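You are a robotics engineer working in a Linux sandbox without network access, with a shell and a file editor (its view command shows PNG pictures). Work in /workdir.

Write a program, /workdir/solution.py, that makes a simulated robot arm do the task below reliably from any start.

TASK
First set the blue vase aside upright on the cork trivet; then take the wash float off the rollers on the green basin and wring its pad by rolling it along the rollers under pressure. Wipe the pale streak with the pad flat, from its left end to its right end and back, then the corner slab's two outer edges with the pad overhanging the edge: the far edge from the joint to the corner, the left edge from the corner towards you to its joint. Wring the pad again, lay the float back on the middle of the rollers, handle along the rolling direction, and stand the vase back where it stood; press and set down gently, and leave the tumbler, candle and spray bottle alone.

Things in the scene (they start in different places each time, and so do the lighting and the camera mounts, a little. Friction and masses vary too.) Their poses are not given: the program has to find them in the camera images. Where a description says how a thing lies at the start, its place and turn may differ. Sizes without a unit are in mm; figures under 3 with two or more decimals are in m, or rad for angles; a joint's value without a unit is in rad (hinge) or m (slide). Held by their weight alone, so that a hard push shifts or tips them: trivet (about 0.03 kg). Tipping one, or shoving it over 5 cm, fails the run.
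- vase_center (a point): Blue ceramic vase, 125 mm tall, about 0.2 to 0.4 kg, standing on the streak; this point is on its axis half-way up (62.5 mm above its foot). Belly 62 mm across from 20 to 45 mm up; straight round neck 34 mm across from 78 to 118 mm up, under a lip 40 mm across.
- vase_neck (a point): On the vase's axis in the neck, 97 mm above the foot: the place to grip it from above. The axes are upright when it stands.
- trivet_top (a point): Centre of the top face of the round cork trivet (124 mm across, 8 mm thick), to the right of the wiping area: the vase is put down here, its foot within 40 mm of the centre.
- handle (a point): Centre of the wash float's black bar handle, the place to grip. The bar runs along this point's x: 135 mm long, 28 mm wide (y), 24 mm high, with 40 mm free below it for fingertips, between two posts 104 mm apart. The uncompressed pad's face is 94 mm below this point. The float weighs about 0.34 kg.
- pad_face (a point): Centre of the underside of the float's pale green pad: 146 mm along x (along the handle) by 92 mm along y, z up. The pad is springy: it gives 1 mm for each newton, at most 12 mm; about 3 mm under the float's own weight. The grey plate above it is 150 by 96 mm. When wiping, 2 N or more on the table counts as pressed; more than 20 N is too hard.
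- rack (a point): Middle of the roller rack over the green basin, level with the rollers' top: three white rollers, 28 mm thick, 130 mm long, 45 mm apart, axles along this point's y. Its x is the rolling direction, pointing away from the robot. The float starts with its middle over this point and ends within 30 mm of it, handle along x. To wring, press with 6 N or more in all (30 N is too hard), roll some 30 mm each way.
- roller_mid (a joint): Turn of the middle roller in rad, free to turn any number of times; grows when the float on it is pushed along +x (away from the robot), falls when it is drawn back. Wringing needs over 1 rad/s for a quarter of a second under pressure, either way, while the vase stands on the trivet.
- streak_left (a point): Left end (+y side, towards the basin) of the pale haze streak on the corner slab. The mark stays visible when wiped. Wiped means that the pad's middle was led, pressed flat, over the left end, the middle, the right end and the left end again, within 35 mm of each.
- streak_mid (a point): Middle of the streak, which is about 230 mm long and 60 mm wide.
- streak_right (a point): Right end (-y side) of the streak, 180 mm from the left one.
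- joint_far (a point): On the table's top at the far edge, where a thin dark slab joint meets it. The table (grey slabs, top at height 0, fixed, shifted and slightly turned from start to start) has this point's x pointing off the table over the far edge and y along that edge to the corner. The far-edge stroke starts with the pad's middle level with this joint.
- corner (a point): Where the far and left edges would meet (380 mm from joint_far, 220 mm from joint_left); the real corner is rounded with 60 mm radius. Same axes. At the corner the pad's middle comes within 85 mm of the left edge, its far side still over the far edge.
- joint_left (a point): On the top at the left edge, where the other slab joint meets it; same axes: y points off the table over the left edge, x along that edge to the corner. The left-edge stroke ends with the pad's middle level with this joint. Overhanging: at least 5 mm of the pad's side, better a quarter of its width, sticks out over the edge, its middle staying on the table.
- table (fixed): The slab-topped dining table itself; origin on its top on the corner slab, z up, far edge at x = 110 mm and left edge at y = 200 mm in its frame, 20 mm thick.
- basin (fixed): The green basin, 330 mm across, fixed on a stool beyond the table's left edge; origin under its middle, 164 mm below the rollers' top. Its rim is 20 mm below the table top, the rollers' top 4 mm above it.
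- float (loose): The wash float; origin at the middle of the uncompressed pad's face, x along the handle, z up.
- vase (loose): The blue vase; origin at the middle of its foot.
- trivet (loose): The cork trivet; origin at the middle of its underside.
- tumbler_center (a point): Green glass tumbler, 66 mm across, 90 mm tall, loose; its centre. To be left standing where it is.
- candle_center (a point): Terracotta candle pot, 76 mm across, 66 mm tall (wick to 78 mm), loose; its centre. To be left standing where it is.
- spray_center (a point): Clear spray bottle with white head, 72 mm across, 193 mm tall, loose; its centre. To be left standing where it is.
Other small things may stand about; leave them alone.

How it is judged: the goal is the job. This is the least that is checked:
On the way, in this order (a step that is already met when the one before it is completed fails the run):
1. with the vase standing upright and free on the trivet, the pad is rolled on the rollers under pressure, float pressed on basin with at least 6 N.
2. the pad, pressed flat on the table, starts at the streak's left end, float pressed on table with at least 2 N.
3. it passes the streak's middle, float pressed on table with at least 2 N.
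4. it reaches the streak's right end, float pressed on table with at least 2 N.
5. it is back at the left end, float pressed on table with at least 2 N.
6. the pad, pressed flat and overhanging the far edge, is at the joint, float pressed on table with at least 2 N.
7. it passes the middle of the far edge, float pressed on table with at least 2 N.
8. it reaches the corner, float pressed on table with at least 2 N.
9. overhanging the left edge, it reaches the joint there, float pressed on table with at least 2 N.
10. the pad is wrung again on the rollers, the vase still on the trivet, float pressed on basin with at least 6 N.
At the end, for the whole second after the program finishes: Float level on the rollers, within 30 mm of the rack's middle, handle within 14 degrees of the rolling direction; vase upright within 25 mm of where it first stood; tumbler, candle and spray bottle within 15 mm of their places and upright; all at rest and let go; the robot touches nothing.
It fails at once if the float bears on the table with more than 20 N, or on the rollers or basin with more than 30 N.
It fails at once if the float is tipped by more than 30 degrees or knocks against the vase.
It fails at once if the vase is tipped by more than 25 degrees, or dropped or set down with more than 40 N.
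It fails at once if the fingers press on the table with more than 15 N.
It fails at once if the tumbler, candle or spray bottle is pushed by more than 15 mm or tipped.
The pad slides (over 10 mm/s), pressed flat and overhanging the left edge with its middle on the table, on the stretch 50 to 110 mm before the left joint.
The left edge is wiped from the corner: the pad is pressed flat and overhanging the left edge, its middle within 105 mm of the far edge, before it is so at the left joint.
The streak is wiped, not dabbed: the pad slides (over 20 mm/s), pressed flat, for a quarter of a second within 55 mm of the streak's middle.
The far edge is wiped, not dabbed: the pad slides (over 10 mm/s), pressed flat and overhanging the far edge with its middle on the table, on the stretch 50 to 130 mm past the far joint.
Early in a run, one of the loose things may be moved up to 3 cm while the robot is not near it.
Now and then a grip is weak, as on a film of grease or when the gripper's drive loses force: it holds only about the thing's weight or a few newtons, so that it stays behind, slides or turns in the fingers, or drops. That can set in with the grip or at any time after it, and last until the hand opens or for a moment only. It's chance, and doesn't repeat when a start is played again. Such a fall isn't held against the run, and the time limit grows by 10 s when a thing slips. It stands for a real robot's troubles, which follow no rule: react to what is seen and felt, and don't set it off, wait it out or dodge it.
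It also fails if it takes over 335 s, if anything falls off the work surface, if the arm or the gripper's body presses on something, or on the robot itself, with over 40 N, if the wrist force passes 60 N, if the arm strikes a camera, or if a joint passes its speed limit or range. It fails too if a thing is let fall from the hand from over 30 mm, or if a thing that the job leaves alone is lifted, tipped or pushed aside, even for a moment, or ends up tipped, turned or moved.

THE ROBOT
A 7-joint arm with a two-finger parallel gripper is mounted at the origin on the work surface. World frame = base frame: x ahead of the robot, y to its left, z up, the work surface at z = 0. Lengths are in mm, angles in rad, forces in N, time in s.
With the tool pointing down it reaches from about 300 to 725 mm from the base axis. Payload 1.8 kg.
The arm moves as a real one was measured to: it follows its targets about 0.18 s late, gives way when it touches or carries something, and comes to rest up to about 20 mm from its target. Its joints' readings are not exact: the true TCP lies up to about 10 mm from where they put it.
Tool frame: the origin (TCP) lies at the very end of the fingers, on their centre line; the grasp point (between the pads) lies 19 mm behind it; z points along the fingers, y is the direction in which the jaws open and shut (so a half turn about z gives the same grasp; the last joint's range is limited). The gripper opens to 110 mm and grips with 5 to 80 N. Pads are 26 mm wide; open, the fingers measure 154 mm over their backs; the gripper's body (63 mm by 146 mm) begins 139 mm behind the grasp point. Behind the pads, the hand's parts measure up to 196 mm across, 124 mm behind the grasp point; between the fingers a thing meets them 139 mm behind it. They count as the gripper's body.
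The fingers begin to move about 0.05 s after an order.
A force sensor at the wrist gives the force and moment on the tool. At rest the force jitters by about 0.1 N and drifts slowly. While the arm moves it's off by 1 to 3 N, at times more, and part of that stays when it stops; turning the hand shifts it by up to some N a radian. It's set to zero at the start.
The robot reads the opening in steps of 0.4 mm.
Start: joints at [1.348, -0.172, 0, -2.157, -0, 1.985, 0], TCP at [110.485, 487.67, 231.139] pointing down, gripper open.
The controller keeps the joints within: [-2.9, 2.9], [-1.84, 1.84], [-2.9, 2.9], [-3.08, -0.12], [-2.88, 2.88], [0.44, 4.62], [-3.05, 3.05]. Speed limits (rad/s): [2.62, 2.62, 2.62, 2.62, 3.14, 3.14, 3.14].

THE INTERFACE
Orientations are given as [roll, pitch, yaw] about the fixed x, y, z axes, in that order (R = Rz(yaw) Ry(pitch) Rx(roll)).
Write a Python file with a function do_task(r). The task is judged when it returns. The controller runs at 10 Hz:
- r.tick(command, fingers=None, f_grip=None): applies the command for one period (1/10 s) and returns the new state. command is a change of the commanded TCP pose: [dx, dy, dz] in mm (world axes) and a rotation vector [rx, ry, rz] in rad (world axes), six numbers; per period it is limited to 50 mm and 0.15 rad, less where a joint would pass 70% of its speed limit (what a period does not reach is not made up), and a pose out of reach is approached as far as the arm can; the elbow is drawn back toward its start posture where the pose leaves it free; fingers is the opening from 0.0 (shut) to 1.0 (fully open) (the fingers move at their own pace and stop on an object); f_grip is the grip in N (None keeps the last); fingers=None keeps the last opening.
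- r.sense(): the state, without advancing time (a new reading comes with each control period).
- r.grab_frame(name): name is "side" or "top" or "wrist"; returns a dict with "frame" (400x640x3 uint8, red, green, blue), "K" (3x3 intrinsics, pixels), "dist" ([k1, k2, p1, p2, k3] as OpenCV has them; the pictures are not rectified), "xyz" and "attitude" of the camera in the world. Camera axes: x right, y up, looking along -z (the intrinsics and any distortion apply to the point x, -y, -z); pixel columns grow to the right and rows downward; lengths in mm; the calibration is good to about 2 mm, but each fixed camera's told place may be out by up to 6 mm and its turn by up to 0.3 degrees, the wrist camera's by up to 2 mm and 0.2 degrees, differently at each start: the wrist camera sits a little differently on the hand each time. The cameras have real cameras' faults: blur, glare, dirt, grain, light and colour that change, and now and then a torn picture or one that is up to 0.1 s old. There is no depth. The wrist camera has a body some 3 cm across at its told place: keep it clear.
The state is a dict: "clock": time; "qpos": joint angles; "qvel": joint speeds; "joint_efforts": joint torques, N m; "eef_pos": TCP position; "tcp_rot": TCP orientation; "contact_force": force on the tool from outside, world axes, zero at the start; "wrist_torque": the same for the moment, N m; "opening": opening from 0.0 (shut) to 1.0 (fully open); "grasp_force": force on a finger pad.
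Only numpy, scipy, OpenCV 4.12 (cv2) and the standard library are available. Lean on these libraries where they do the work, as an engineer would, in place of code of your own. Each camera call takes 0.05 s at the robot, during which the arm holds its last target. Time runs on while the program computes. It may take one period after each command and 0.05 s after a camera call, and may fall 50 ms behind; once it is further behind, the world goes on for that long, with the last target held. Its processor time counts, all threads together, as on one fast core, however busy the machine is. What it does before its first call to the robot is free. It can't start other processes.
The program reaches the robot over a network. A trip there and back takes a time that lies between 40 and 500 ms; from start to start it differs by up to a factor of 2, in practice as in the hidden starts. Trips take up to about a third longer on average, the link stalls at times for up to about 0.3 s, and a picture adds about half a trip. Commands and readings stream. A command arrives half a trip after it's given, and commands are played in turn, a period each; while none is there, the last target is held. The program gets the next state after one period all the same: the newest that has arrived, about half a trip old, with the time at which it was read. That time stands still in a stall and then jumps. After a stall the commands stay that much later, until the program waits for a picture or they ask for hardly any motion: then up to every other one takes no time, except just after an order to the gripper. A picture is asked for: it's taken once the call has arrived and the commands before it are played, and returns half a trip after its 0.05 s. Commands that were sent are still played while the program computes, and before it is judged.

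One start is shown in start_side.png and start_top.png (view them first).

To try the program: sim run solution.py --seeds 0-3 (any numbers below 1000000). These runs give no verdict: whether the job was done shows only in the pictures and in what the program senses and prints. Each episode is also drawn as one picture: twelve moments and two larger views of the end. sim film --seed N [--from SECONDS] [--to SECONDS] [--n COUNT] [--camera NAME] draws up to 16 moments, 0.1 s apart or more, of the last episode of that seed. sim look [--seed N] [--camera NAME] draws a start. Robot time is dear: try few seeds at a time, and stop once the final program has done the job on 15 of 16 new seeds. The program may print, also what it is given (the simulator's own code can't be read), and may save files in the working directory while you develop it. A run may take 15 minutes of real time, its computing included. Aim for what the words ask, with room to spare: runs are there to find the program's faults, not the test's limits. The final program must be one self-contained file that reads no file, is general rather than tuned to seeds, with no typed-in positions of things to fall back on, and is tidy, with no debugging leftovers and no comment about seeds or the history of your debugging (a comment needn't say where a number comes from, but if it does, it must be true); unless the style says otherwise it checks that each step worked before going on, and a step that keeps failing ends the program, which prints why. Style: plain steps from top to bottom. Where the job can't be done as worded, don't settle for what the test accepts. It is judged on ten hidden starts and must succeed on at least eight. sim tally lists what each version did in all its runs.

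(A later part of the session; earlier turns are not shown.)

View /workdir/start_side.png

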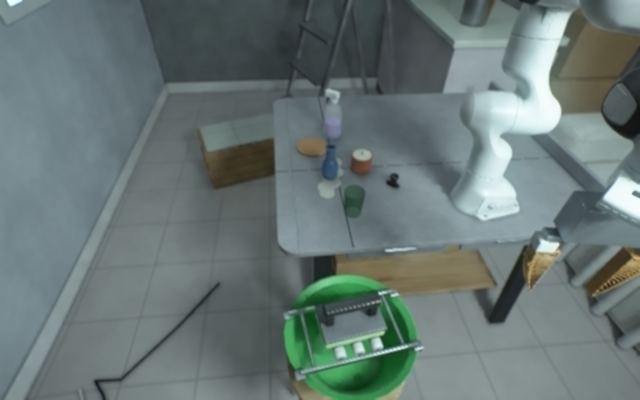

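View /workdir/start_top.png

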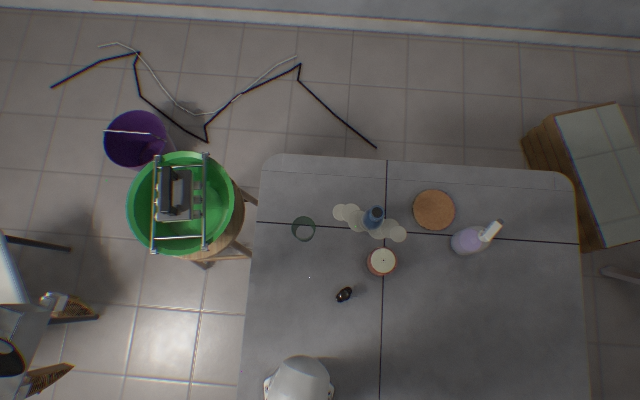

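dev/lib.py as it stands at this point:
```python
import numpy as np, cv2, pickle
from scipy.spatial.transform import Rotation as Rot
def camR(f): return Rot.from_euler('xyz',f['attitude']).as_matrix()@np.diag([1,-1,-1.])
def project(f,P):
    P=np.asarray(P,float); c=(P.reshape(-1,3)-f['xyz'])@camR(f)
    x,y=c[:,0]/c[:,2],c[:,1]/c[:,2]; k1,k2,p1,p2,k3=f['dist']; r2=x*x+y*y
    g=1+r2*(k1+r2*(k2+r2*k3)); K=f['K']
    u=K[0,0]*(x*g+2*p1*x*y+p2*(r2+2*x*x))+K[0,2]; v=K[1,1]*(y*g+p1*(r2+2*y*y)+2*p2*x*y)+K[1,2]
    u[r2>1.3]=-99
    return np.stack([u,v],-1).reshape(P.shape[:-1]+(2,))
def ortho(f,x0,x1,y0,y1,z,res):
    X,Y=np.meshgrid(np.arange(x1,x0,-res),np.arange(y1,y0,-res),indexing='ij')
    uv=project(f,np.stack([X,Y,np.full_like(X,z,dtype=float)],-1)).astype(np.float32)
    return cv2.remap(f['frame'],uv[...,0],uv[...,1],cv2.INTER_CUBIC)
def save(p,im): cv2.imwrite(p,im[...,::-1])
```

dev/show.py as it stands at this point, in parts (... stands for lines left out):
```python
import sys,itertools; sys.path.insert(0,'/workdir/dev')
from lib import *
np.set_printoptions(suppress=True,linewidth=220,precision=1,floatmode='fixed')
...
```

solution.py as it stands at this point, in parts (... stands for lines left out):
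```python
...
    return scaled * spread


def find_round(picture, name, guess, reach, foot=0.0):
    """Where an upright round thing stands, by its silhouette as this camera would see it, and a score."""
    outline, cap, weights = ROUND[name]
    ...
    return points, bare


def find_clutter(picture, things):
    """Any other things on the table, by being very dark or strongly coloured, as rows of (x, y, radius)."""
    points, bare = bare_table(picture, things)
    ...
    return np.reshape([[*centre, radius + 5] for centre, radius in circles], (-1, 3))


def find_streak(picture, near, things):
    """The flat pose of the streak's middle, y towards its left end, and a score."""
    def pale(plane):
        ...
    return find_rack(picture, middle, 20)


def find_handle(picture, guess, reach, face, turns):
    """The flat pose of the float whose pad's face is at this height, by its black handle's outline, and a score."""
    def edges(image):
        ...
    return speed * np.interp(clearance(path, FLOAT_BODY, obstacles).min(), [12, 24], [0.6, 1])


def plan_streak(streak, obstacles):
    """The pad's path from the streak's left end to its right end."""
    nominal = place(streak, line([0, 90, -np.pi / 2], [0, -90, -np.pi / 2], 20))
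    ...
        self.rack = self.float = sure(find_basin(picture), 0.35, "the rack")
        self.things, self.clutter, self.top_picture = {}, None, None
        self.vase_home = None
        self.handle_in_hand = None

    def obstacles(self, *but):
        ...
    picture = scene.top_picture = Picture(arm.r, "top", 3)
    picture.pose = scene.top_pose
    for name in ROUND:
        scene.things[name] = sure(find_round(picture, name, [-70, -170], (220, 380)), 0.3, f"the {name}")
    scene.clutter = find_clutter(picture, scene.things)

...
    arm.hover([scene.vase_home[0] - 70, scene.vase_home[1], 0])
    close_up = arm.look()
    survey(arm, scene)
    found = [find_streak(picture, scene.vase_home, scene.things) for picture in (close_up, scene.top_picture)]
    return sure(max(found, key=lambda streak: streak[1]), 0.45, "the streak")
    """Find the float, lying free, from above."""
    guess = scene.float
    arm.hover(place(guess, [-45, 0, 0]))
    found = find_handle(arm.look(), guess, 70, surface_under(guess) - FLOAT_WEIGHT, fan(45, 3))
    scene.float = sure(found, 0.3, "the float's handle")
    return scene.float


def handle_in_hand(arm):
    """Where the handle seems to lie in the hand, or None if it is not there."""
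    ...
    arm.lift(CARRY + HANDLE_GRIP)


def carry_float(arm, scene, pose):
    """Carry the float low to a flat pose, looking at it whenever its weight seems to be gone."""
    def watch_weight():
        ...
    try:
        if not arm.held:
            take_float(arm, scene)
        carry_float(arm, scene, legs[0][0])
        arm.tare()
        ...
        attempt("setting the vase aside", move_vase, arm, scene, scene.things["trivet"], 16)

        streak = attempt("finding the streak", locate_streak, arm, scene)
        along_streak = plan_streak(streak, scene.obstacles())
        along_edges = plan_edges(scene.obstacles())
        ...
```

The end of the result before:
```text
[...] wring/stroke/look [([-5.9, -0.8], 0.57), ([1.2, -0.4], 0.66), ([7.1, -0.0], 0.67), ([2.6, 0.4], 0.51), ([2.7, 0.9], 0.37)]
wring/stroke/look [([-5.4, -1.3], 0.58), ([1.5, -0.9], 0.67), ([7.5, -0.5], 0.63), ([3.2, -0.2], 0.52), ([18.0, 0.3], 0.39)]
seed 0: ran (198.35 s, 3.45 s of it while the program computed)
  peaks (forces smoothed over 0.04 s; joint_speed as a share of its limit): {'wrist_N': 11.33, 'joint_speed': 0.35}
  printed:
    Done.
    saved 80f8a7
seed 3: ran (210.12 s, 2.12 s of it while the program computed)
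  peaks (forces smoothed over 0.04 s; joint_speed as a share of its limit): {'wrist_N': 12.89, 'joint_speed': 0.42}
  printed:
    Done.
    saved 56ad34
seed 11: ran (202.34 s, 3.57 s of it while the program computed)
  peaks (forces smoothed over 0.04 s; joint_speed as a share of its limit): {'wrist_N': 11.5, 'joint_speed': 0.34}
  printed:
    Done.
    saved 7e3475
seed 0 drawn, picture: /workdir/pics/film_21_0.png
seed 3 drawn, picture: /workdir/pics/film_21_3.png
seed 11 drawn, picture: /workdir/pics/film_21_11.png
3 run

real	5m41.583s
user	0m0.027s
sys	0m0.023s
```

```bash
cd /workdir; cat > dev/judge.py <<'E'
import sys,itertools; sys.path.insert(0,'/workdir/dev'); sys.path.insert(0,'/workdir')
from lib import pickle,save
from solution import *
np.set_printoptions(suppress=True,linewidth=220,precision=1)
class Fake:
    def __init__(s,f): s.f=f
    def grab_frame(s,n): return s.f
ims=[]
def px(q): q=np.atleast_2d(q); return np.int32(np.c_[(-q[:,1]+500)/1.6,(-q[:,0]+180)/1.6])
for name in sys.argv[1:]:
    L=pickle.load(open(f'/workdir/data/r_{name}.pkl','rb')); T=L['ticks']; C=L['calls']
    print('=====',name,'t',round(T[-1][0]['clock']))
    tops=[p for p in L['pics'] if p[0]=='top']; pose=tops[1][2]['pose']
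    def pic(f): p=Picture(Fake(f),'top'); p.pose=pose; return p
    first=Picture(Fake(None),'top') if 0 else pic(tops[1][1][0]); first.log=np.log(np.median([g['frame'] for g in tops[1][1]],0).astype(np.float32)+10); last=pic(L['end'][0])
    th={n:find_round(first,n,[-70,-170],(220,380)) for n in ROUND}; en={n:find_round(last,n,th[n][0],40) for n in ROUND}
    print(' moved',{n:(round(float(np.hypot(*(en[n][0]-th[n][0]))),1) if en[n][1]>.45 else '?') for n in ROUND})
    sc={}
    for n,i,a,o in C:
        if n.startswith('find') and n!='find_clutter': sc.setdefault(n[5:]+''.join(x for x in a if isinstance(x,str)),[]).append(round(float(o[1]),2))
    hs=sc.pop('handle',[]); print(' min scores',{k:min(v) for k,v in sc.items()},'handle',hs)
    print(' in hand',np.array([o[0] if o is not None else np.nan for n,i,a,o in C if n=='handle_in_hand']))
    st=[o for n,i,a,o in C if n=='find_streak']
    if not st: continue
    print(' streak',[(o[0]*[1,1,57.3]).round(1).tolist()+[round(float(o[1]),2)] for o in st],'clutter',[o.round().tolist() for n,i,a,o in C if n=='find_clutter'][-1])
    st=max(st[-2:],key=lambda o:o[1])[0]; ob=[a for n,i,a,o in C if n=='plan_streak'][0][1]
    im=np.uint8(np.clip((np.exp(pic(tops[2][1][0]).rectify([-60,20,np.pi],(240,480),0,1.6))-10)*1.2,0,255)).copy()
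    for key,g in itertools.groupby(T,lambda t:(t[5],t[6].split('/')[0])):
        g=list(g)
        if key[0] not in (WIPE_FORCE,WRING_FORCE): continue
        i0=next((i for i,t in enumerate(g) if t[4][2]>.75*key[0]),None)
        if i0 is None: continue
        g=g[i0:]; P=np.array([t[2] for t in g]); F=np.array([t[4][2] for t in g]); tt=np.array([t[0]['clock'] for t in g]); tilt=max(np.hypot(*t[3]) for t in g)*57.3
        s=surface_under(P[0])+75-np.clip(F,0,12)-P[:,2]
        o=f' {key[1][:8]} t={tt[0]:.0f} F {F.min():.1f}..{F.max():.1f} slid {s.min():.1f}..{s.max():.1f} tilt {tilt:.1f} gap {clearance(P[:,[0,1,3]],FLOAT_BODY,ob).min():.0f}'
        cv2.polylines(im,[px(P[:,:2])],False,(255,0,0),1)
        for p in P[[0,-1]]: cv2.polylines(im,[px(place(p[[0,1,3]],[[73,46],[73,-46],[-73,-46],[-73,46]]))],True,(255,255,0),1)
        if key[0]==WRING_FORCE:
            rk=[x[0] for n,i,a,x in C if n=='find_rack'][-1]; Q=place(inverse(rk),P[:,:2]); v=np.diff(Q[::3,0])/np.maximum(np.diff(tt[::3]),.05)
            o+=f' roll {Q[:,0].min():.0f}..{Q[:,0].max():.0f} v {v.min():.0f}..{v.max():.0f}'
        elif P[0,1]>-150 or P[0,0]<60:
            d=[np.hypot(*(P[:,:2]-place(st,[0,y])).T) for y in(90,0,-90)]; k=d[2].argmin()
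            side=P[:,1]+73*abs(np.sin(P[:,3]))+46*abs(np.cos(P[:,3]))-200
            o+=f' L {d[0][:k].min():.0f} M {d[1][:k].min():.0f} R {d[2].min():.0f} L {d[0][k:].min():.0f} | left: inset {200-P[:,1].max():.0f} overhang {side.max():.0f} from joint {P[side.argmax(),0]+110:.0f}'
        else:
            a=P[P[:,1]<135]; b=P[P[:,0]<45]
            o+=f' start {P[0,1]+180:.0f} far inset {110-a[:,0].max():.0f}..{110-a[:,0].min():.0f}'
            if len(b): o+=f' left inset {200-b[:,1].max():.0f}..{200-b[:,1].min():.0f} end {P[-1,0]+110:.0f}'
        print(o)
    air=np.array([t[2] for t in T if 'carry_float' in t[6]]); Fa=[t[4][2] for t in T if 'carry_float' in t[6]]
    if len(air): print(f' carry float: gap {clearance(air[:,[0,1,3]],FLOAT_BODY,ob).min():.0f} z {air[:,2].min()-75:.0f}..{air[:,2].max()-75:.0f} Fz max {max(Fa):.1f}',end='')
    V=np.array([t[2] for t in T if t[6]=='move_vase/follow']); o2=np.array([[*th[n][0],KEEP_OUT[n]] for n in('tumbler','candle','spray')])
    print(f' | vase: gap {clearance(V[:,[0,1,3]],VASE_BODY,o2).min():.0f} z {V[:,2].min()-80:.0f}..{V[:,2].max()-80:.0f}',end=' ')
    vs=[o[0] for n,i,a,o in C if n=='find_round' and a[0]=='vase' and a[2]==75]; print('home err',round(np.hypot(*(vs[-1]-vs[0])),1),'on trivet',round(np.hypot(*(vs[1]-th['trivet'][0])),1),end=' ')
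    h=[o[0] for n,i,a,o in C if n=='find_handle' and a[1]==70]; print('float',place(inverse(rk),h[-1])*[1,1,57.3])
    cv2.putText(im,name,(3,14),0,.5,(255,0,0)); ims.append(im)
while len(ims)%3: ims.append(ims[0]*0)
save('/workdir/pics/j.png',np.vstack([np.hstack(ims[i:i+3]) for i in range(0,len(ims),3)]))
E
python3 dev/judge.py 80f8a7 56ad34 7e3475; python3 dev/show.py 56ad34 | grep -v find_ | grep -v handle_in | cut -c1-175
```

View /workdir/pics/j.png

View /workdir/pics/film_21_11.png

```text
===== 80f8a7 t 194
 moved {'vase': '?', 'trivet': 0.1, 'tumbler': 0.1, 'candle': 0.0, 'spray': 0.5}
 min scores {'joint_cross': 0.75, 'rack': 0.72, 'basin': 0.72, 'roundvase': 0.82, 'roundtrivet': 0.61, 'roundtumbler': 0.89, 'roundcandle': 0.85, 'roundspray': 0.91, 'streak': 0.86} handle [0.58, 0.49, 0.27, 0.48, 0.27, 0.56, 0.31, 0.68, 0.62, 0.7, 0.65, 0.46, 0.28, 0.47, 0.28, 0.48, 0.28, 0.53]
 in hand [-6.3 -6.4 -6.6 -5.5 -6.3 -6.3 -6.5 -6.4]
 streak [[-64.0, 30.8, 12.0, 0.86], [-64.7, 33.1, 11.9, 0.89]] clutter []
 wring t=77 F 9.1..13.6 slid 0.8..2.0 tilt 1.7 gap 291 roll -37..36 v -61..55
 wipe t=99 F 6.9..10.5 slid 1.2..2.8 tilt 1.0 gap 57 L 2 M 1 R 2 L 6 | left: inset 80 overhang -0 from joint 29
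 wipe t=122 F 6.7..11.5 slid 0.3..2.5 tilt 1.3 gap 39 start 1 far inset 14..30 left inset 22..25 end -2
 wring_an t=148 F 9.0..13.8 slid 0.7..2.5 tilt 1.5 gap 290 roll -37..34 v -58..51
 carry float: gap 44 z 14..29 Fz max 0.5 | vase: gap 19 z 17..27 home err 3.6 on trivet 6.0 float [ 1.9 -0.8  0.1]
===== 56ad34 t 207
 moved {'vase': '?', 'trivet': 0.0, 'tumbler': 0.5, 'candle': 0.2, 'spray': 0.4}
 min scores {'joint_cross': 0.73, 'rack': 0.78, 'basin': 0.78, 'roundvase': 0.79, 'roundtrivet': 0.52, 'roundtumbler': 0.82, 'roundcandle': 0.85, 'roundspray': 0.9, 'streak': 0.87} handle [0.63, 0.46, 0.31, 0.46, 0.31, 0.47, 0.34, 0.6, 0.65, 0.6, 0.66, 0.48, 0.28, 0.49, 0.29, 0.48, 0.32, 0.65]
 in hand [-1.7 -1.7 -1.9 -2.6 -2.6 -1.7 -1.9 -1.7]
 streak [[-61.0, 55.9, 9.4, 0.87], [-59.4, 58.0, 9.1, 0.88]] clutter [[84.0, -340.0, 32.0], [-270.0, -86.0, 19.0]]
 wring t=76 F 9.1..13.1 slid -0.7..0.6 tilt 1.1 gap 236 roll -34..32 v -56..37
 wipe t=98 F 6.6..10.3 slid -1.7..0.2 tilt 1.1 gap 12 L 25 M 21 R 3 L 23 | left: inset 70 overhang 4 from joint 58
 wipe t=123 F 6.4..10.8 slid -1.2..0.4 tilt 1.2 gap 11 start 1 far inset 15..28 left inset 13..27 end 7
 wring_an t=156 F 9.6..15.5 slid -0.9..0.8 tilt 1.2 gap 235 roll -35..33 v -58..40
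 carry float: gap 9 z 14..28 Fz max 0.6 | vase: gap 13 z 19..27 home err 2.4 on trivet 20.2 float [ 2.5 -5.3  0.2]
===== 7e3475 t 199
 moved {'vase': 5.1, 'trivet': 0.5, 'tumbler': 0.3, 'candle': 0.5, 'spray': 0.4}
 min scores {'joint_cross': 0.65, 'rack': 0.7, 'basin': 0.7, 'roundvase': 0.79, 'roundtrivet': 0.55, 'roundtumbler': 0.67, 'roundcandle': 0.85, 'roundspray': 0.93, 'streak': 0.77} handle [0.64, 0.54, 0.38, 0.56, 0.4, 0.54, 0.41, 0.55, 0.45, 0.55, 0.5, 0.57, 0.47, 0.57, 0.5, 0.56, 0.39, 0.68]
 in hand [-2.1 -2.2 -2.7 -1.9 -2.9 -2.1 -3.  -2.2]
 streak [[-54.0, 95.3, 19.5, 0.86], [-49.9, 94.6, 20.7, 0.77]] clutter []
 wring t=78 F 9.1..13.9 slid 0.0..1.8 tilt 1.2 gap 315 roll -35..32 v -57..44
 wipe t=98 F 6.4..9.5 slid 0.4..1.8 tilt 0.9 gap 7 L 21 M 13 R 23 L 25 | left: inset 41 overhang 5 from joint 29
 wipe t=126 F 6.6..10.8 slid -0.1..1.4 tilt 1.1 gap 69 start 1 far inset 16..30 left inset 21..25 end 3
 wring_an t=151 F 9.4..13.9 slid -0.1..1.4 tilt 1.1 gap 315 roll -37..31 v -56..41
 carry float: gap 26 z 15..25 Fz max 0.7 | vase: gap 20 z 18..29 home err 2.4 on trivet 6.1 float [ 2.8 -3.2  0.3]
errors [ 0.2  0.5  0.2 -0.2  0.4 -0.6 -1.5] [ 0.3 -1.0 -0.2] [-2.2  3.3]
   1.6   1 calibrate/hover                                [-409.7  518.2  229.9   76.8] err [ 0.0 -0.0  0.0 -0.0] [-0.1  0.0] F [-0.0 -0.1 -0.1] Fz -0.1..-0.1 gap 110.0 g 0
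   1.7  41 calibrate/hover/follow                         [ -40.0 -240.0  230.0  -17.2] err [-36.3  67.2   1.7   8.1] [-0.4  0.1] F [-0.3  0.1  0.4] Fz -1.1..0.4 gap 110.0 g 0
   5.8  13 calibrate/hover/settle                         [ -40.0 -240.0  230.0  -17.2] err [ 5.3 -0.8 -3.1  0.3] [-1.1  0.2] F [-0.0 -0.1 -0.2] Fz -0.3..0.4 gap 110.0 g 0
   7.7   1 calibrate/hover                                [ -40.0 -240.0  230.0  -17.2] err [ 2.5 -2.8 -2.5 -0.1] [-0.4  0.1] F [ 0.0 -0.2 -0.2] Fz -0.2..-0.2 gap 110.0 g 0
   7.8  21 calibrate/hover/follow                         [  0.0 -80.0 230.0 -90.0] err [-14.1 -27.4   1.8  13.8] [0.3 0.5] F [-0.6 -0.7  0.1] Fz -0.4..0.1 gap 110.0 g 0
   9.8   6 calibrate/hover/settle                         [  0.0 -80.0 230.0 -90.0] err [-7.6 -0.0  1.4  0.5] [0.1 0.4] F [-0.2 -0.1 -0.3] Fz -0.4..0.1 gap 110.0 g 0
  10.9   1 calibrate/hover                                [  0.0 -80.0 230.0 -90.0] err [-4.9 -0.6  2.0  0.2] [-0.0 -0.0] F [-0.4 -0.4 -0.3] Fz -0.3..-0.3 gap 110.0 g 0
  11.1  23 calibrate/hover/follow                         [-10.0  70.0 230.0   0.0] err [  6.3 -21.8  -1.1 -13.6] [0.5 0.5] F [-0.0 -0.5 -0.2] Fz -0.5..0.0 gap 110.0 g 0
  13.4   9 calibrate/hover/settle                         [-10.0  70.0 230.0   0.0] err [-0.9 -1.1  0.1 -1.4] [0.4 0.5] F [-0.1 -0.3 -0.1] Fz -0.3..-0.1 gap 110.0 g 0
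  14.9   1 survey/hover                                   [-10.0  70.0 230.0   0.0] err [-6.7  2.4 -6.6  1.0] [0.7 1.8] F [-0.2 -0.2 -0.1] Fz -0.1..-0.1 gap 110.0 g 0
  14.9  20 survey/hover/follow                            [-97.4 432.5 230.0  -8.2] err [  3.0 -77.5   2.1   1.6] [-0.8 -1.3] F [ 0.2 -0.5 -0.1] Fz -0.8..0.1 gap 110.0 g 0
  17.1  13 survey/hover/settle                            [-97.4 432.5 230.0  -8.2] err [ 7.7 -1.9 -0.9 -0.5] [-0.3 -1.2] F [ 0.2 -0.4 -0.1] Fz -0.6..-0.1 gap 110.0 g 0
  20.7   1 move_vase/see_vase/hover                       [-97.4 432.5 230.0  -8.2] err [ 2.7 -1.2 -0.8 -0.3] [-0.7 -0.7] F [ 0.3 -0.1 -0.1] Fz -0.1..-0.1 gap 110.0 g 0
  20.8  20 move_vase/see_vase/hover/follow                [-67.6  72.1 230.0   5.3] err [-11.9  57.9   4.2  -2.7] [1.0 2.3] F [-0.6 -0.4  0.5] Fz -0.5..0.5 gap 110.0 g 0
  22.8  12 move_vase/see_vase/hover/settle                [-67.6  72.1 230.0   5.3] err [-2.3  7.8  0.5  0.1] [0.8 0.1] F [ 0.0  0.0 -0.1] Fz -0.3..0.6 gap 110.0 g 0
  24.5   1 move_vase/grasp                                [-67.6  72.1 230.0   5.3] err [-0.8  1.4 -0.1 -0.1] [ 0.2 -0.2] F [ 0.0  0.1 -0.1] Fz -0.1..-0.1 gap 110.0 g 0
  24.6  14 move_vase/grasp/follow                         [-68.2  70.1 145.0   5.3] err [-2.2 -1.2 23.5  0.0] [-0.4 -0.5] F [ 0.1 -0.1  0.3] Fz -0.1..0.7 gap 70.1 g 0
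  26.0   6 move_vase/grasp/settle                         [-68.2  70.1 145.0   5.3] err [-2.2 -2.8  1.4  0.1] [-0.7 -0.1] F [ 0.2 -0.1 -0.3] Fz -0.7..-0.2 gap 70.1 g 0
  26.6  16 move_vase/grasp/to_height/follow               [-68.2  70.1  80.0   5.3] err [ 1.3 -0.1 17.4  0.0] [-0.1  0.0] F [ 0.2 -0.5 -0.3] Fz -0.3..0.0 gap 70.1 g 0
  28.1   6 move_vase/grasp/settle                         [-68.2  70.1  80.0   5.3] err [-0.6 -0.3  1.0 -0.0] [0.0 0.3] F [ 0.1 -0.1 -0.2] Fz -0.5..-0.2 gap 70.1 g 0
  28.8   8 move_vase/grasp/set_fingers                    [-68.2  70.1  80.0   5.3] err [0.3 0.1 1.1 0.0] [0.1 0.1] F [-0.2 -0.2  0.3] Fz -0.1..0.3 gap 33.6 g 29
  29.5  11 move_vase/lift/to_height/follow                [-68.2  70.1 103.0   5.3] err [  0.6  -0.1 -21.7   0.0] [0.0 0.0] F [-0.3 -0.2 -0.8] Fz -0.8..1.5 gap 33.6 g 29
  30.7  21 move_vase/lift/settle                          [-68.2  70.1 103.0   5.3] err [-2.0 -0.2 -0.6  0.0] [ 0.0 -0.2] F [ 0.1 -0.2 -3.2] Fz -3.3..-2.0 gap 33.6 g 29
  32.7  79 move_vase/follow                               [  75.8 -380.5  103.0    9.6] err [-8.8 27.2 -0.6 -0.1] [0.2 0.1] F [-0.2  0.3  0.1] Fz -0.1..0.5 gap 33.6 g 29
  40.6  19 move_vase/settle                               [  75.8 -380.5  103.0    9.6] err [ 0.5  2.6  1.4 -0.1] [ 0.7 -0.5] F [-0.1  0.1  0.0] Fz 0.0..0.4 gap 33.6 g 29
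  42.6  26 move_vase/press                                [  75.8 -380.5   74.9    9.6] err [-3.6  2.5 13.7  0.6] [0.6 0.9] F [-0.8  0.7  3.8] Fz -0.0..3.8 gap 33.6 g 29
  45.1   1 move_vase/release/let_up                       [  75.8 -380.5   84.6    9.6] err [-3.3  2.4  4.0  0.6] [0.6 0.8] F [-1.1  0.9  4.2] Fz 4.2..4.2 gap 33.6 g 29
  45.3  10 move_vase/release/set_fingers                  [  75.8 -380.5   84.6    9.6] err [ 4.4 -3.6  6.2  0.0] [-0.3 -0.5] F [-0.0  0.1  3.3] Fz 3.3..5.8 gap 70.1 g 0
  46.3  18 move_vase/release/to_height/follow             [  75.8 -380.5  230.0    9.6] err [  2.6  -0.2 -40.8   0.1] [-0.6 -1.0] F [-0.0 -0.1  3.0] Fz 2.6..3.5 gap 70.1 g 0
  48.1   1 move_vase/see_vase/hover                       [  75.8 -380.5  230.0    9.6] err [  1.5   0.4 -28.5   0.1] [-0.5 -0.9] F [-0.0 -0.2  3.0] Fz 3.0..3.0 gap 70.1 g 0
  48.2   7 move_vase/see_vase/hover/follow                [  75.8 -380.5  230.0    9.6] err [-3.2  2.1 -1.4  0.1] [-0.0 -0.1] F [0.0 0.1 3.3] Fz 3.2..3.6 gap 110.0 g 0
  48.9   2 move_vase/see_vase/hover/settle                [  75.8 -380.5  230.0    9.6] err [-2.8  1.7 -2.1  0.1] [0.0 0.1] F [0.1 0.1 3.3] Fz 3.3..3.3 gap 110.0 g 0
  49.6   1 locate_streak/hover                            [  75.8 -380.5  230.0    9.6] err [ 0.2 -0.3 -1.4  0.1] [0.1 0.2] F [0.0 0.1 3.3] Fz 3.3..3.3 gap 110.0 g 0
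  49.7  24 locate_streak/hover/follow                     [-138.2   70.1  230.0    0.0] err [ 16.7 -62.5   0.4   1.6] [-1.7  2.0] F [ 0.1 -0.3  3.9] Fz 3.1..3.9 gap 110.0 g 0
  52.1  19 locate_streak/hover/settle                     [-138.2   70.1  230.0    0.0] err [-3.2  2.3 -2.1 -0.2] [ 0.9 -0.6] F [ 0.1 -0.2  3.3] Fz 3.3..3.6 gap 110.0 g 0
  54.6   1 locate_streak/survey/hover                     [-138.2   70.1  230.0    0.0] err [-2.9  0.3 -3.6 -0.0] [ 0.7 -0.3] F [ 0.1 -0.1  3.4] Fz 3.4..3.4 gap 110.0 g 0
  54.7  20 locate_streak/survey/hover/follow              [-95.9 432.2 230.0  -8.1] err [ -9.7 -68.7   0.1   1.6] [-0.4 -0.6] F [-0.5  0.4  3.8] Fz 3.1..3.8 gap 110.0 g 0
  56.7  18 locate_streak/survey/hover/settle              [-95.9 432.2 230.0  -8.1] err [ 1.1  0.9 -1.0  0.1] [-0.2  0.0] F [0.1 0.0 3.3] Fz 3.1..3.9 gap 110.0 g 0
  61.0   1 wring/rub/take_float/see_float/hover           [-95.9 432.2 230.0  -8.1] err [ 2.0 -0.1 -1.3  0.0] [-0.4 -0.1] F [0.0 0.2 3.4] Fz 3.4..3.4 gap 110.0 g 0
  61.1   7 wring/rub/take_float/see_float/hover/follow    [-97.4 432.5 230.0  -8.2] err [ 3.5 -0.3 -1.4  0.1] [-0.5 -0.2] F [0.0 0.0 3.3] Fz 3.3..3.4 gap 110.0 g 0
  61.7   2 wring/rub/take_float/see_float/hover/settle    [-97.4 432.5 230.0  -8.2] err [ 3.4 -0.2 -1.5  0.1] [-0.6 -0.2] F [0.1 0.2 3.3] Fz 3.3..3.3 gap 110.0 g 0
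  62.7   1 wring/rub/take_float/grasp                     [-97.4 432.5 230.0  -8.2] err [3.4 0.3 0.4 0.0] [-0.5 -0.4] F [0.1 0.2 3.4] Fz 3.4..3.4 gap 110.0 g 0
  62.8  15 wring/rub/take_float/grasp/follow              [-48.8 422.1 140.7  -8.1] err [-21.7  -3.8  29.2  -1.4] [-1.1  0.9] F [ 0.5 -0.5  3.4] Fz 3.3..4.2 gap 70.1 g 0
  64.3  16 wring/rub/take_float/grasp/settle              [-48.8 422.1 140.7  -8.1] err [-0.9 -0.0  5.4 -0.1] [ 0.2 -0.0] F [0.1 0.1 3.4] Fz 2.9..3.4 gap 70.1 g 0
  65.9  16 wring/rub/take_float/grasp/to_height/follow    [-48.8 422.1  75.7  -8.1] err [ 0.4  1.0 16.8 -0.0] [0.1 0.0] F [-0.2  0.3  3.7] Fz 3.4..4.0 gap 70.1 g 0
  67.5   6 wring/rub/take_float/grasp/settle              [-48.8 422.1  75.7  -8.1] err [-0.5 -0.2  0.1 -0.0] [-0.0  0.2] F [0.1 0.1 3.2] Fz 3.2..3.7 gap 70.1 g 0
  68.1   8 wring/rub/take_float/grasp/set_fingers         [-48.8 422.1  75.7  -8.1] err [-0.2  0.1  0.2 -0.0] [-0.0  0.1] F [-0.1  0.1  0.4] Fz 0.1..0.4 gap 25.6 g 60
  69.4  11 wring/rub/take_float/lift/to_height/follow     [-48.8 422.1  98.0  -8.1] err [  0.6   0.4 -20.2   0.0] [ 0.1 -0.1] F [-0.2 -0.1 -0.3] Fz -0.3..0.4 gap 25.6 g 60
  70.5  22 wring/rub/take_float/lift/settle               [-48.8 422.1  98.0  -8.1] err [-0.3 -0.8 -0.6  0.0] [ 0.1 -0.3] F [-0.1  0.0 -3.2] Fz -3.6..-1.1 gap 25.6 g 60
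  72.9   7 wring/rub/carry_float/follow                   [-51.4 425.7  95.0  -8.1] err [ 1.6 -4.5  4.5  0.0] [-0.0 -0.0] F [ 0.1 -0.2 -0.1] Fz -0.1..0.0 gap 25.6 g 60
  73.6   2 wring/rub/carry_float/settle                   [-51.4 425.7  95.0  -8.1] err [ 0.7 -3.3  4.5  0.1] [ 0.0 -0.0] F [ 0.1 -0.1 -0.2] Fz -0.2..-0.2 gap 25.6 g 60
  73.8  26 wring/rub/press                                [-51.4 425.7  40.1  -8.1] err [ 2.3  0.0 29.2  0.2] [-0.1  0.2] F [-1.6 -2.3  9.1] Fz -0.2..9.1 gap 25.6 g 60
  76.3   2 wring/rub/settle                               [-51.4 425.7  39.2  -8.1] err [ 2.3  0.0 29.0  0.2] [-0.0  0.1] F [-1.4 -2.4 10.2] Fz 9.6..10.2 gap 25.6 g 60
  76.6  13 wring/rub/follow                               [-19.7 421.2  39.8  -8.1] err [-20.3   3.1  27.7  -0.5] [ 0.3 -0.5] F [-2.5 -0.3 12.0] Fz 10.8..12.7 gap 25.6 g 60
  77.9   7 wring/rub/settle                               [-19.7 421.2  40.6  -8.1] err [-4.8  1.6 26.0 -0.9] [ 0.5 -1.0] F [-2.4 -1.9 12.6] Fz 11.8..12.6 gap 25.6 g 60
  78.6  19 wring/rub/follow                               [-83.1 430.3  43.2  -8.1] err [36.5  2.3 23.8  1.6] [ 0.1 -0.2] F [ 2.1 -1.2 12.2] Fz 12.2..13.1 gap 25.6 g 60
  80.5  22 wring/rub/settle                               [-83.1 430.3  38.7  -8.1] err [-1.7  1.2 28.5 -0.0] [0.2 0.1] F [ 1.5  2.7 11.9] Fz 10.6..12.0 gap 25.6 g 60
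  82.7  13 wring/rub/follow                               [-51.4 425.7  38.3  -8.1] err [-26.9   0.7  29.8  -0.8] [ 0.3 -0.1] F [-1.1  3.4 11.7] Fz 11.7..12.0 gap 25.6 g 60
  83.9  23 wring/rub/settle                               [-51.4 425.7  39.6  -8.1] err [ 1.4 -4.0 27.3  0.1] [-0.3  0.4] F [-1.9 -2.9 12.4] Fz 11.3..12.6 gap 25.6 g 60
  87.0   1 wring/rub/let_up                               [-51.4 425.7  62.9  -8.1] err [ 2.1 -3.5  4.0  0.1] [-0.3  0.3] F [-1.7 -3.2 12.3] Fz 12.3..12.3 gap 25.6 g 60
  87.1  13 wring/rub/to_height/follow                     [-51.4 425.7  95.0  -8.1] err [  0.6  -3.5 -15.6   0.2] [-0.2  0.3] F [ 0.4 -0.2  2.0] Fz 2.0..12.3 gap 25.6 g 60
  88.3   6 wring/rub/settle                               [-51.4 425.7  95.0  -8.1] err [-3.7 -2.1 -6.0  0.5] [-0.4  0.6] F [-0.1  0.2  0.2] Fz -0.1..1.1 gap 25.6 g 60
  89.5  46 wipe/rub/carry_float/follow                    [-52.6 130.0  95.0 -89.9] err [ 2.2 27.3  0.5  8.8] [-0.4 -0.0] F [-0.3  0.1 -0.0] Fz -0.3..0.6 gap 25.6 g 60
  94.1   9 wipe/rub/carry_float/settle                    [-52.6 130.0  95.0 -89.9] err [-0.1  1.9  0.5  1.1] [-0.6 -0.0] F [-0.4  0.2  0.1] Fz 0.0..0.4 gap 25.6 g 60
  95.0  27 wipe/rub/press                                 [-52.6 130.0  46.9 -89.9] err [-2.6 -0.7 21.0 -0.6] [ 0.0 -0.3] F [-1.0 -0.5  6.9] Fz 0.0..6.9 gap 25.6 g 60
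  97.8   2 wipe/rub/settle                                [-52.6 130.0  46.8 -89.9] err [-2.6 -0.7 20.1 -0.7] [ 0.0 -0.3] F [-1.3 -0.5  8.3] Fz 7.7..8.3 gap 25.6 g 60
  97.9  49 wipe/rub/follow                                [-38.4 -30.1  54.5 -76.0] err [-1.4 21.1 12.0 -5.1] [ 0.2 -0.5] F [0.5 3.2 9.6] Fz 7.6..10.3 gap 25.6 g 60
 102.8  20 wipe/rub/settle                                [-38.4 -30.1  54.3 -76.0] err [-4.2 -2.3 14.7  0.4] [-0.0 -0.1] F [0.4 2.1 6.9] Fz 6.9..9.5 gap 25.6 g 60
 104.8  49 wipe/rub/follow                                [-52.6 130.0  51.7 -89.9] err [ -3.2 -20.0  15.4   3.1] [-0.5  0.4] F [-0.3 -2.7  8.8] Fz 6.6..9.8 gap 25.6 g 60
 109.8  19 wipe/rub/settle                                [-52.6 130.0  52.2 -89.9] err [-5.7 -0.1 15.8 -0.0] [-0.3  0.3] F [-0.4 -2.6  7.9] Fz 7.9..8.9 gap 25.6 g 60
 112.3   1 wipe/rub/let_up                                [-52.6 130.0  64.3 -89.9] err [-5.3  0.4  4.0  0.1] [-0.1  0.3] F [-0.8 -2.3  7.6] Fz 7.6..7.6 gap 25.6 g 60
 112.3  13 wipe/rub/to_height/follow                      [-52.6 130.0  95.0 -89.9] err [  3.6  -0.7 -17.9   0.0] [ 0.4 -0.3] F [-0.5 -0.1  1.4] Fz 1.4..7.5 gap 25.6 g 60
 113.7   6 wipe/rub/settle                                [-52.6 130.0  95.0 -89.9] err [ 3.5  1.3 -6.9  0.3] [ 0.3 -0.3] F [ 0.2 -0.0 -0.0] Fz -0.2..0.4 gap 25.6 g 60
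 114.8  44 wipe/rub/carry_float/follow                    [  88.0 -180.0   95.0  -90.0] err [-20.5  27.2  -0.3   0.0] [-0.2  0.2] F [ 0.2  0.4 -0.2] Fz -0.3..0.3 gap 25.6 g 60
 119.3   8 wipe/rub/carry_float/settle                    [  88.0 -180.0   95.0  -90.0] err [ 0.4  5.7 -2.4 -0.1] [0.1 0.1] F [ 0.2 -0.1 -0.2] Fz -0.2..0.0 gap 25.6 g 60
 120.1  27 wipe/rub/press                                 [  88.0 -180.0   48.7  -90.0] err [ 3.2  0.9 19.6  0.5] [0.4 0.1] F [-1.6  1.6  6.4] Fz -0.0..6.4 gap 25.6 g 60
 122.8   2 wipe/rub/settle                                [  88.0 -180.0   48.1  -90.0] err [ 3.8  0.4 19.6  0.6] [0.3 0.0] F [-1.7  1.6  7.2] Fz 6.8..7.2 gap 25.6 g 60
 123.0 214 wipe/rub/follow                                [-105.3  187.1   48.7  -26.4] err [13.3 -0.8 18.7  0.1] [-0.0 -0.1] F [2.9 0.0 8.3] Fz 7.3..10.8 gap 25.6 g 60
 144.4   7 wipe/rub/settle                                [-105.3  187.1   48.3  -26.4] err [ 2.6 -0.5 19.2 -0.1] [-0.0 -0.1] F [3.0 0.2 8.2] Fz 8.1..8.5 gap 25.6 g 60
 145.7   1 wipe/rub/let_up                                [-105.3  187.1   63.3  -26.4] err [ 2.4 -0.6  4.0 -0.2] [ 0.0 -0.0] F [2.9 0.2 8.4] Fz 8.4..8.4 gap 25.6 g 60
 145.8  13 wipe/rub/to_height/follow                      [-105.3  187.1   95.0  -26.4] err [ -3.0  -1.4 -15.6  -0.1] [-0.1  0.3] F [0.6 0.2 0.9] Fz 0.9..8.6 gap 25.6 g 60
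 147.1   6 wipe/rub/settle                                [-105.3  187.1   95.0  -26.4] err [-3.6 -1.0 -4.7  0.0] [-0.1  0.1] F [0.1 0.2 0.3] Fz -0.2..0.3 gap 25.6 g 60
 148.2  44 ring_and_lay_down/wring/rub/carry_float/follow [-51.4 425.7  95.0  -8.1] err [ -6.7 -25.4  -0.7  -2.6] [0.3 0.4] F [0.1 0.4 0.0] Fz -0.4..0.4 gap 25.6 g 60
 152.6   8 ring_and_lay_down/wring/rub/carry_float/settle [-51.4 425.7  95.0  -8.1] err [ 0.3  1.8 -1.7 -0.4] [-0.0  0.1] F [0.1 0.4 0.1] Fz -0.2..0.1 gap 25.6 g 60
 153.4  26 wring_and_lay_down/wring/rub/press             [-51.4 425.7  41.1  -8.1] err [ 2.5 -1.9 27.6  0.1] [-0.6 -0.1] F [-1.7 -2.5  9.6] Fz -0.0..9.6 gap 25.6 g 60
 156.0   2 wring_and_lay_down/wring/rub/settle            [-51.4 425.7  40.6  -8.1] err [ 3.0 -1.7 26.9  0.3] [-0.5 -0.3] F [-1.7 -2.7 11.0] Fz 10.3..11.0 gap 25.6 g 60
 156.2  13 wring_and_lay_down/wring/rub/follow            [-19.7 421.2  47.4  -8.1] err [-23.7   2.2  20.2   0.2] [ 0.2 -0.5] F [-2.2 -1.3 12.1] Fz 11.7..15.5 gap 25.6 g 60
 157.5   8 wring_and_lay_down/wring/rub/settle            [-19.7 421.2  46.4  -8.1] err [-3.0 -0.1 20.8 -0.2] [ 0.6 -1.1] F [-2.0 -2.3 11.8] Fz 11.3..11.8 gap 25.6 g 60
 158.3  19 wring_and_lay_down/wring/rub/follow            [-83.1 430.3  47.0  -8.1] err [43.0  0.6 19.6  1.5] [-0.1 -0.2] F [ 2.4 -3.0 12.5] Fz 11.9..12.6 gap 25.6 g 60
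 160.2  20 wring_and_lay_down/wring/rub/settle            [-83.1 430.3  43.9  -8.1] err [-2.2  5.1 23.8 -0.1] [ 0.7 -0.1] F [ 1.8  2.9 11.6] Fz 10.9..12.3 gap 25.6 g 60
 162.2  13 wring_and_lay_down/wring/rub/follow            [-51.4 425.7  42.3  -8.1] err [-28.5   3.4  25.4  -0.8] [ 0.6 -0.2] F [-0.9  3.5 11.5] Fz 11.5..11.6 gap 25.6 g 60
 163.5  22 wring_and_lay_down/wring/rub/settle            [-51.4 425.7  43.7  -8.1] err [ 0.3 -5.0 23.0  0.1] [-0.5  0.4] F [-1.4 -3.0 12.5] Fz 11.6..12.5 gap 25.6 g 60
 166.4   1 wring_and_lay_down/wring/rub/release/let_up    [-51.4 425.7  62.8  -8.1] err [ 1.2 -4.6  4.0  0.2] [-0.5  0.4] F [-1.6 -3.4 12.4] Fz 12.4..12.4 gap 25.6 g 60
 166.4   9 ing_and_lay_down/wring/rub/release/set_fingers [-51.4 425.7  62.8  -8.1] err [ 0.9 -4.9  5.3  0.2] [-0.5  0.4] F [ 0.1 -0.2  3.5] Fz 3.4..12.4 gap 70.1 g 0
 167.4  19 nd_lay_down/wring/rub/release/to_height/follow [-51.4 425.7 230.0  -8.1] err [  1.7   0.5 -34.6   0.5] [ 0.2 -0.4] F [0.2 0.1 3.3] Fz 2.8..3.6 gap 70.1 g 0
 169.2   1 wring_and_lay_down/see_float/hover             [-51.4 425.7 230.0  -8.1] err [  1.5   0.4 -29.7   0.5] [ 0.2 -0.4] F [ 0.3 -0.0  3.4] Fz 3.4..3.4 gap 70.1 g 0
 169.3   8 wring_and_lay_down/see_float/hover/follow      [-94.7 427.4 230.0  -8.0] err [41.5 -1.0 -5.5  0.5] [ 0.0 -0.2] F [ 0.3 -0.2  3.3] Fz 3.3..3.7 gap 110.0 g 0
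 170.2   9 wring_and_lay_down/see_float/hover/settle      [-94.7 427.4 230.0  -8.0] err [3.2 5.0 2.3 0.5] [-0.1  0.1] F [ 0.3 -0.0  3.6] Fz 2.9..3.6 gap 110.0 g 0
 171.9   1 move_vase/see_vase/hover                       [-94.7 427.4 230.0  -8.0] err [-0.2 -1.8  0.6  0.0] [-0.4  0.4] F [ 0.3 -0.1  3.5] Fz 3.5..3.5 gap 110.0 g 0
 172.0  39 move_vase/see_vase/hover/follow                [  71.2 -380.2  230.0   69.8] err [-10.0  65.2  -1.7  -6.4] [ 0.5 -0.9] F [ 0.1 -0.5  3.7] Fz 3.0..4.1 gap 110.0 g 0
 175.9  23 move_vase/see_vase/hover/settle                [  71.2 -380.2  230.0   69.8] err [ 3.3 -2.7  2.7  0.9] [-0.0  0.2] F [ 0.2 -0.1  3.5] Fz 3.4..3.7 gap 110.0 g 0
 178.7   1 move_vase/grasp                                [  71.2 -380.2  230.0   69.8] err [-2.3  2.5  1.5  0.2] [0.5 0.7] F [ 0.2 -0.1  3.6] Fz 3.6..3.6 gap 110.0 g 0
 178.8  14 move_vase/grasp/follow                         [  69.0 -378.4  145.0   69.8] err [ 1.8 -1.9 26.9 -0.0] [0.2 0.2] F [ 0.2 -0.2  3.3] Fz 3.3..3.9 gap 70.1 g 0
 180.2   6 move_vase/grasp/settle                         [  69.0 -378.4  145.0   69.8] err [-1.0  1.0 -1.3 -0.0] [0.2 0.2] F [0.2 0.2 3.3] Fz 3.0..3.3 gap 70.1 g 0
 180.8  16 move_vase/grasp/to_height/follow               [  69.0 -378.4   80.0   69.8] err [-4.6  3.3 22.5 -0.0] [-0.0 -0.1] F [0.3 0.2 3.5] Fz 3.4..3.9 gap 70.1 g 0
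 182.4  18 move_vase/grasp/settle                         [  69.0 -378.4   80.0   69.8] err [-2.2  1.6  0.2  0.0] [0.1 0.1] F [0.1 0.2 3.6] Fz 3.1..3.7 gap 70.1 g 0
 184.2   8 move_vase/grasp/set_fingers                    [  69.0 -378.4   80.0   69.8] err [ 0.4 -0.3 -0.3  0.0] [-0.1 -0.1] F [-0.1 -0.0  0.1] Fz -0.2..0.1 gap 33.6 g 29
 185.0  11 move_vase/lift/to_height/follow                [  69.0 -378.4  103.0   69.8] err [  2.4  -1.6 -20.8   0.0] [-0.2 -0.3] F [-0.1 -0.1 -2.9] Fz -2.9..0.4 gap 33.6 g 29
 186.1  21 move_vase/lift/settle                          [  69.0 -378.4  103.0   69.8] err [-0.2  0.3 -0.7  0.0] [0.1 0.1] F [ 0.2 -0.2 -3.3] Fz -3.5..-3.2 gap 33.6 g 29
 188.2  89 move_vase/follow                               [-68.2  70.1 103.0  18.1] err [  5.4 -28.9   0.0   0.4] [-0.4 -0.0] F [ 0.0 -0.1  0.3] Fz -0.3..0.7 gap 33.6 g 29
 197.1  20 move_vase/settle                               [-68.2  70.1 103.0  18.1] err [ 0.1 -0.3 -0.0 -0.0] [-0.1 -0.1] F [ 0.1 -0.3 -0.0] Fz -0.2..0.4 gap 33.6 g 29
 199.1  40 move_vase/press                                [-68.2  70.1  57.4  18.1] err [ 0.8  1.0 15.1 -0.1] [ 0.0 -0.1] F [-1.0  0.5  3.8] Fz -0.0..3.8 gap 33.6 g 29
 203.1   1 move_vase/release/let_up                       [-68.2  70.1  68.5  18.1] err [ 0.8  1.1  4.0 -0.0] [ 0.0 -0.1] F [-1.2  0.5  4.6] Fz 4.6..4.6 gap 33.6 g 29
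 203.2   9 move_vase/release/set_fingers                  [-68.2  70.1  68.5  18.1] err [ 1.3  0.7  4.1 -0.0] [-0.1 -0.2] F [0.1 0.2 3.4] Fz 3.3..6.7 gap 70.1 g 0
 204.1  19 move_vase/release/to_height/follow             [-68.2  70.1 230.0  18.1] err [  2.2  -0.2 -33.7  -0.1] [-0.2 -1.1] F [0.2 0.4 3.1] Fz 2.4..3.3 gap 70.1 g 0
 206.0   1 move_vase/see_vase/hover                       [-68.2  70.1 230.0  18.1] err [  1.8  -0.3 -26.2  -0.1] [-0.2 -1.0] F [-0.2  0.3  3.2] Fz 3.2..3.2 gap 70.1 g 0
 206.1   7 move_vase/see_vase/hover/follow                [-68.2  70.1 230.0  18.1] err [-0.5 -0.7 -4.3 -0.1] [-0.2 -0.5] F [0.0 0.2 3.1] Fz 3.1..3.4 gap 110.0 g 0
 206.8   2 move_vase/see_vase/hover/settle                [-68.2  70.1 230.0  18.1] err [-1.1 -0.8 -3.9 -0.2] [-0.2 -0.4] F [0.1 0.3 3.0] Fz 3.0..3.1 gap 110.0 g 0
 [-270.4  -86.3   18.6]]
```

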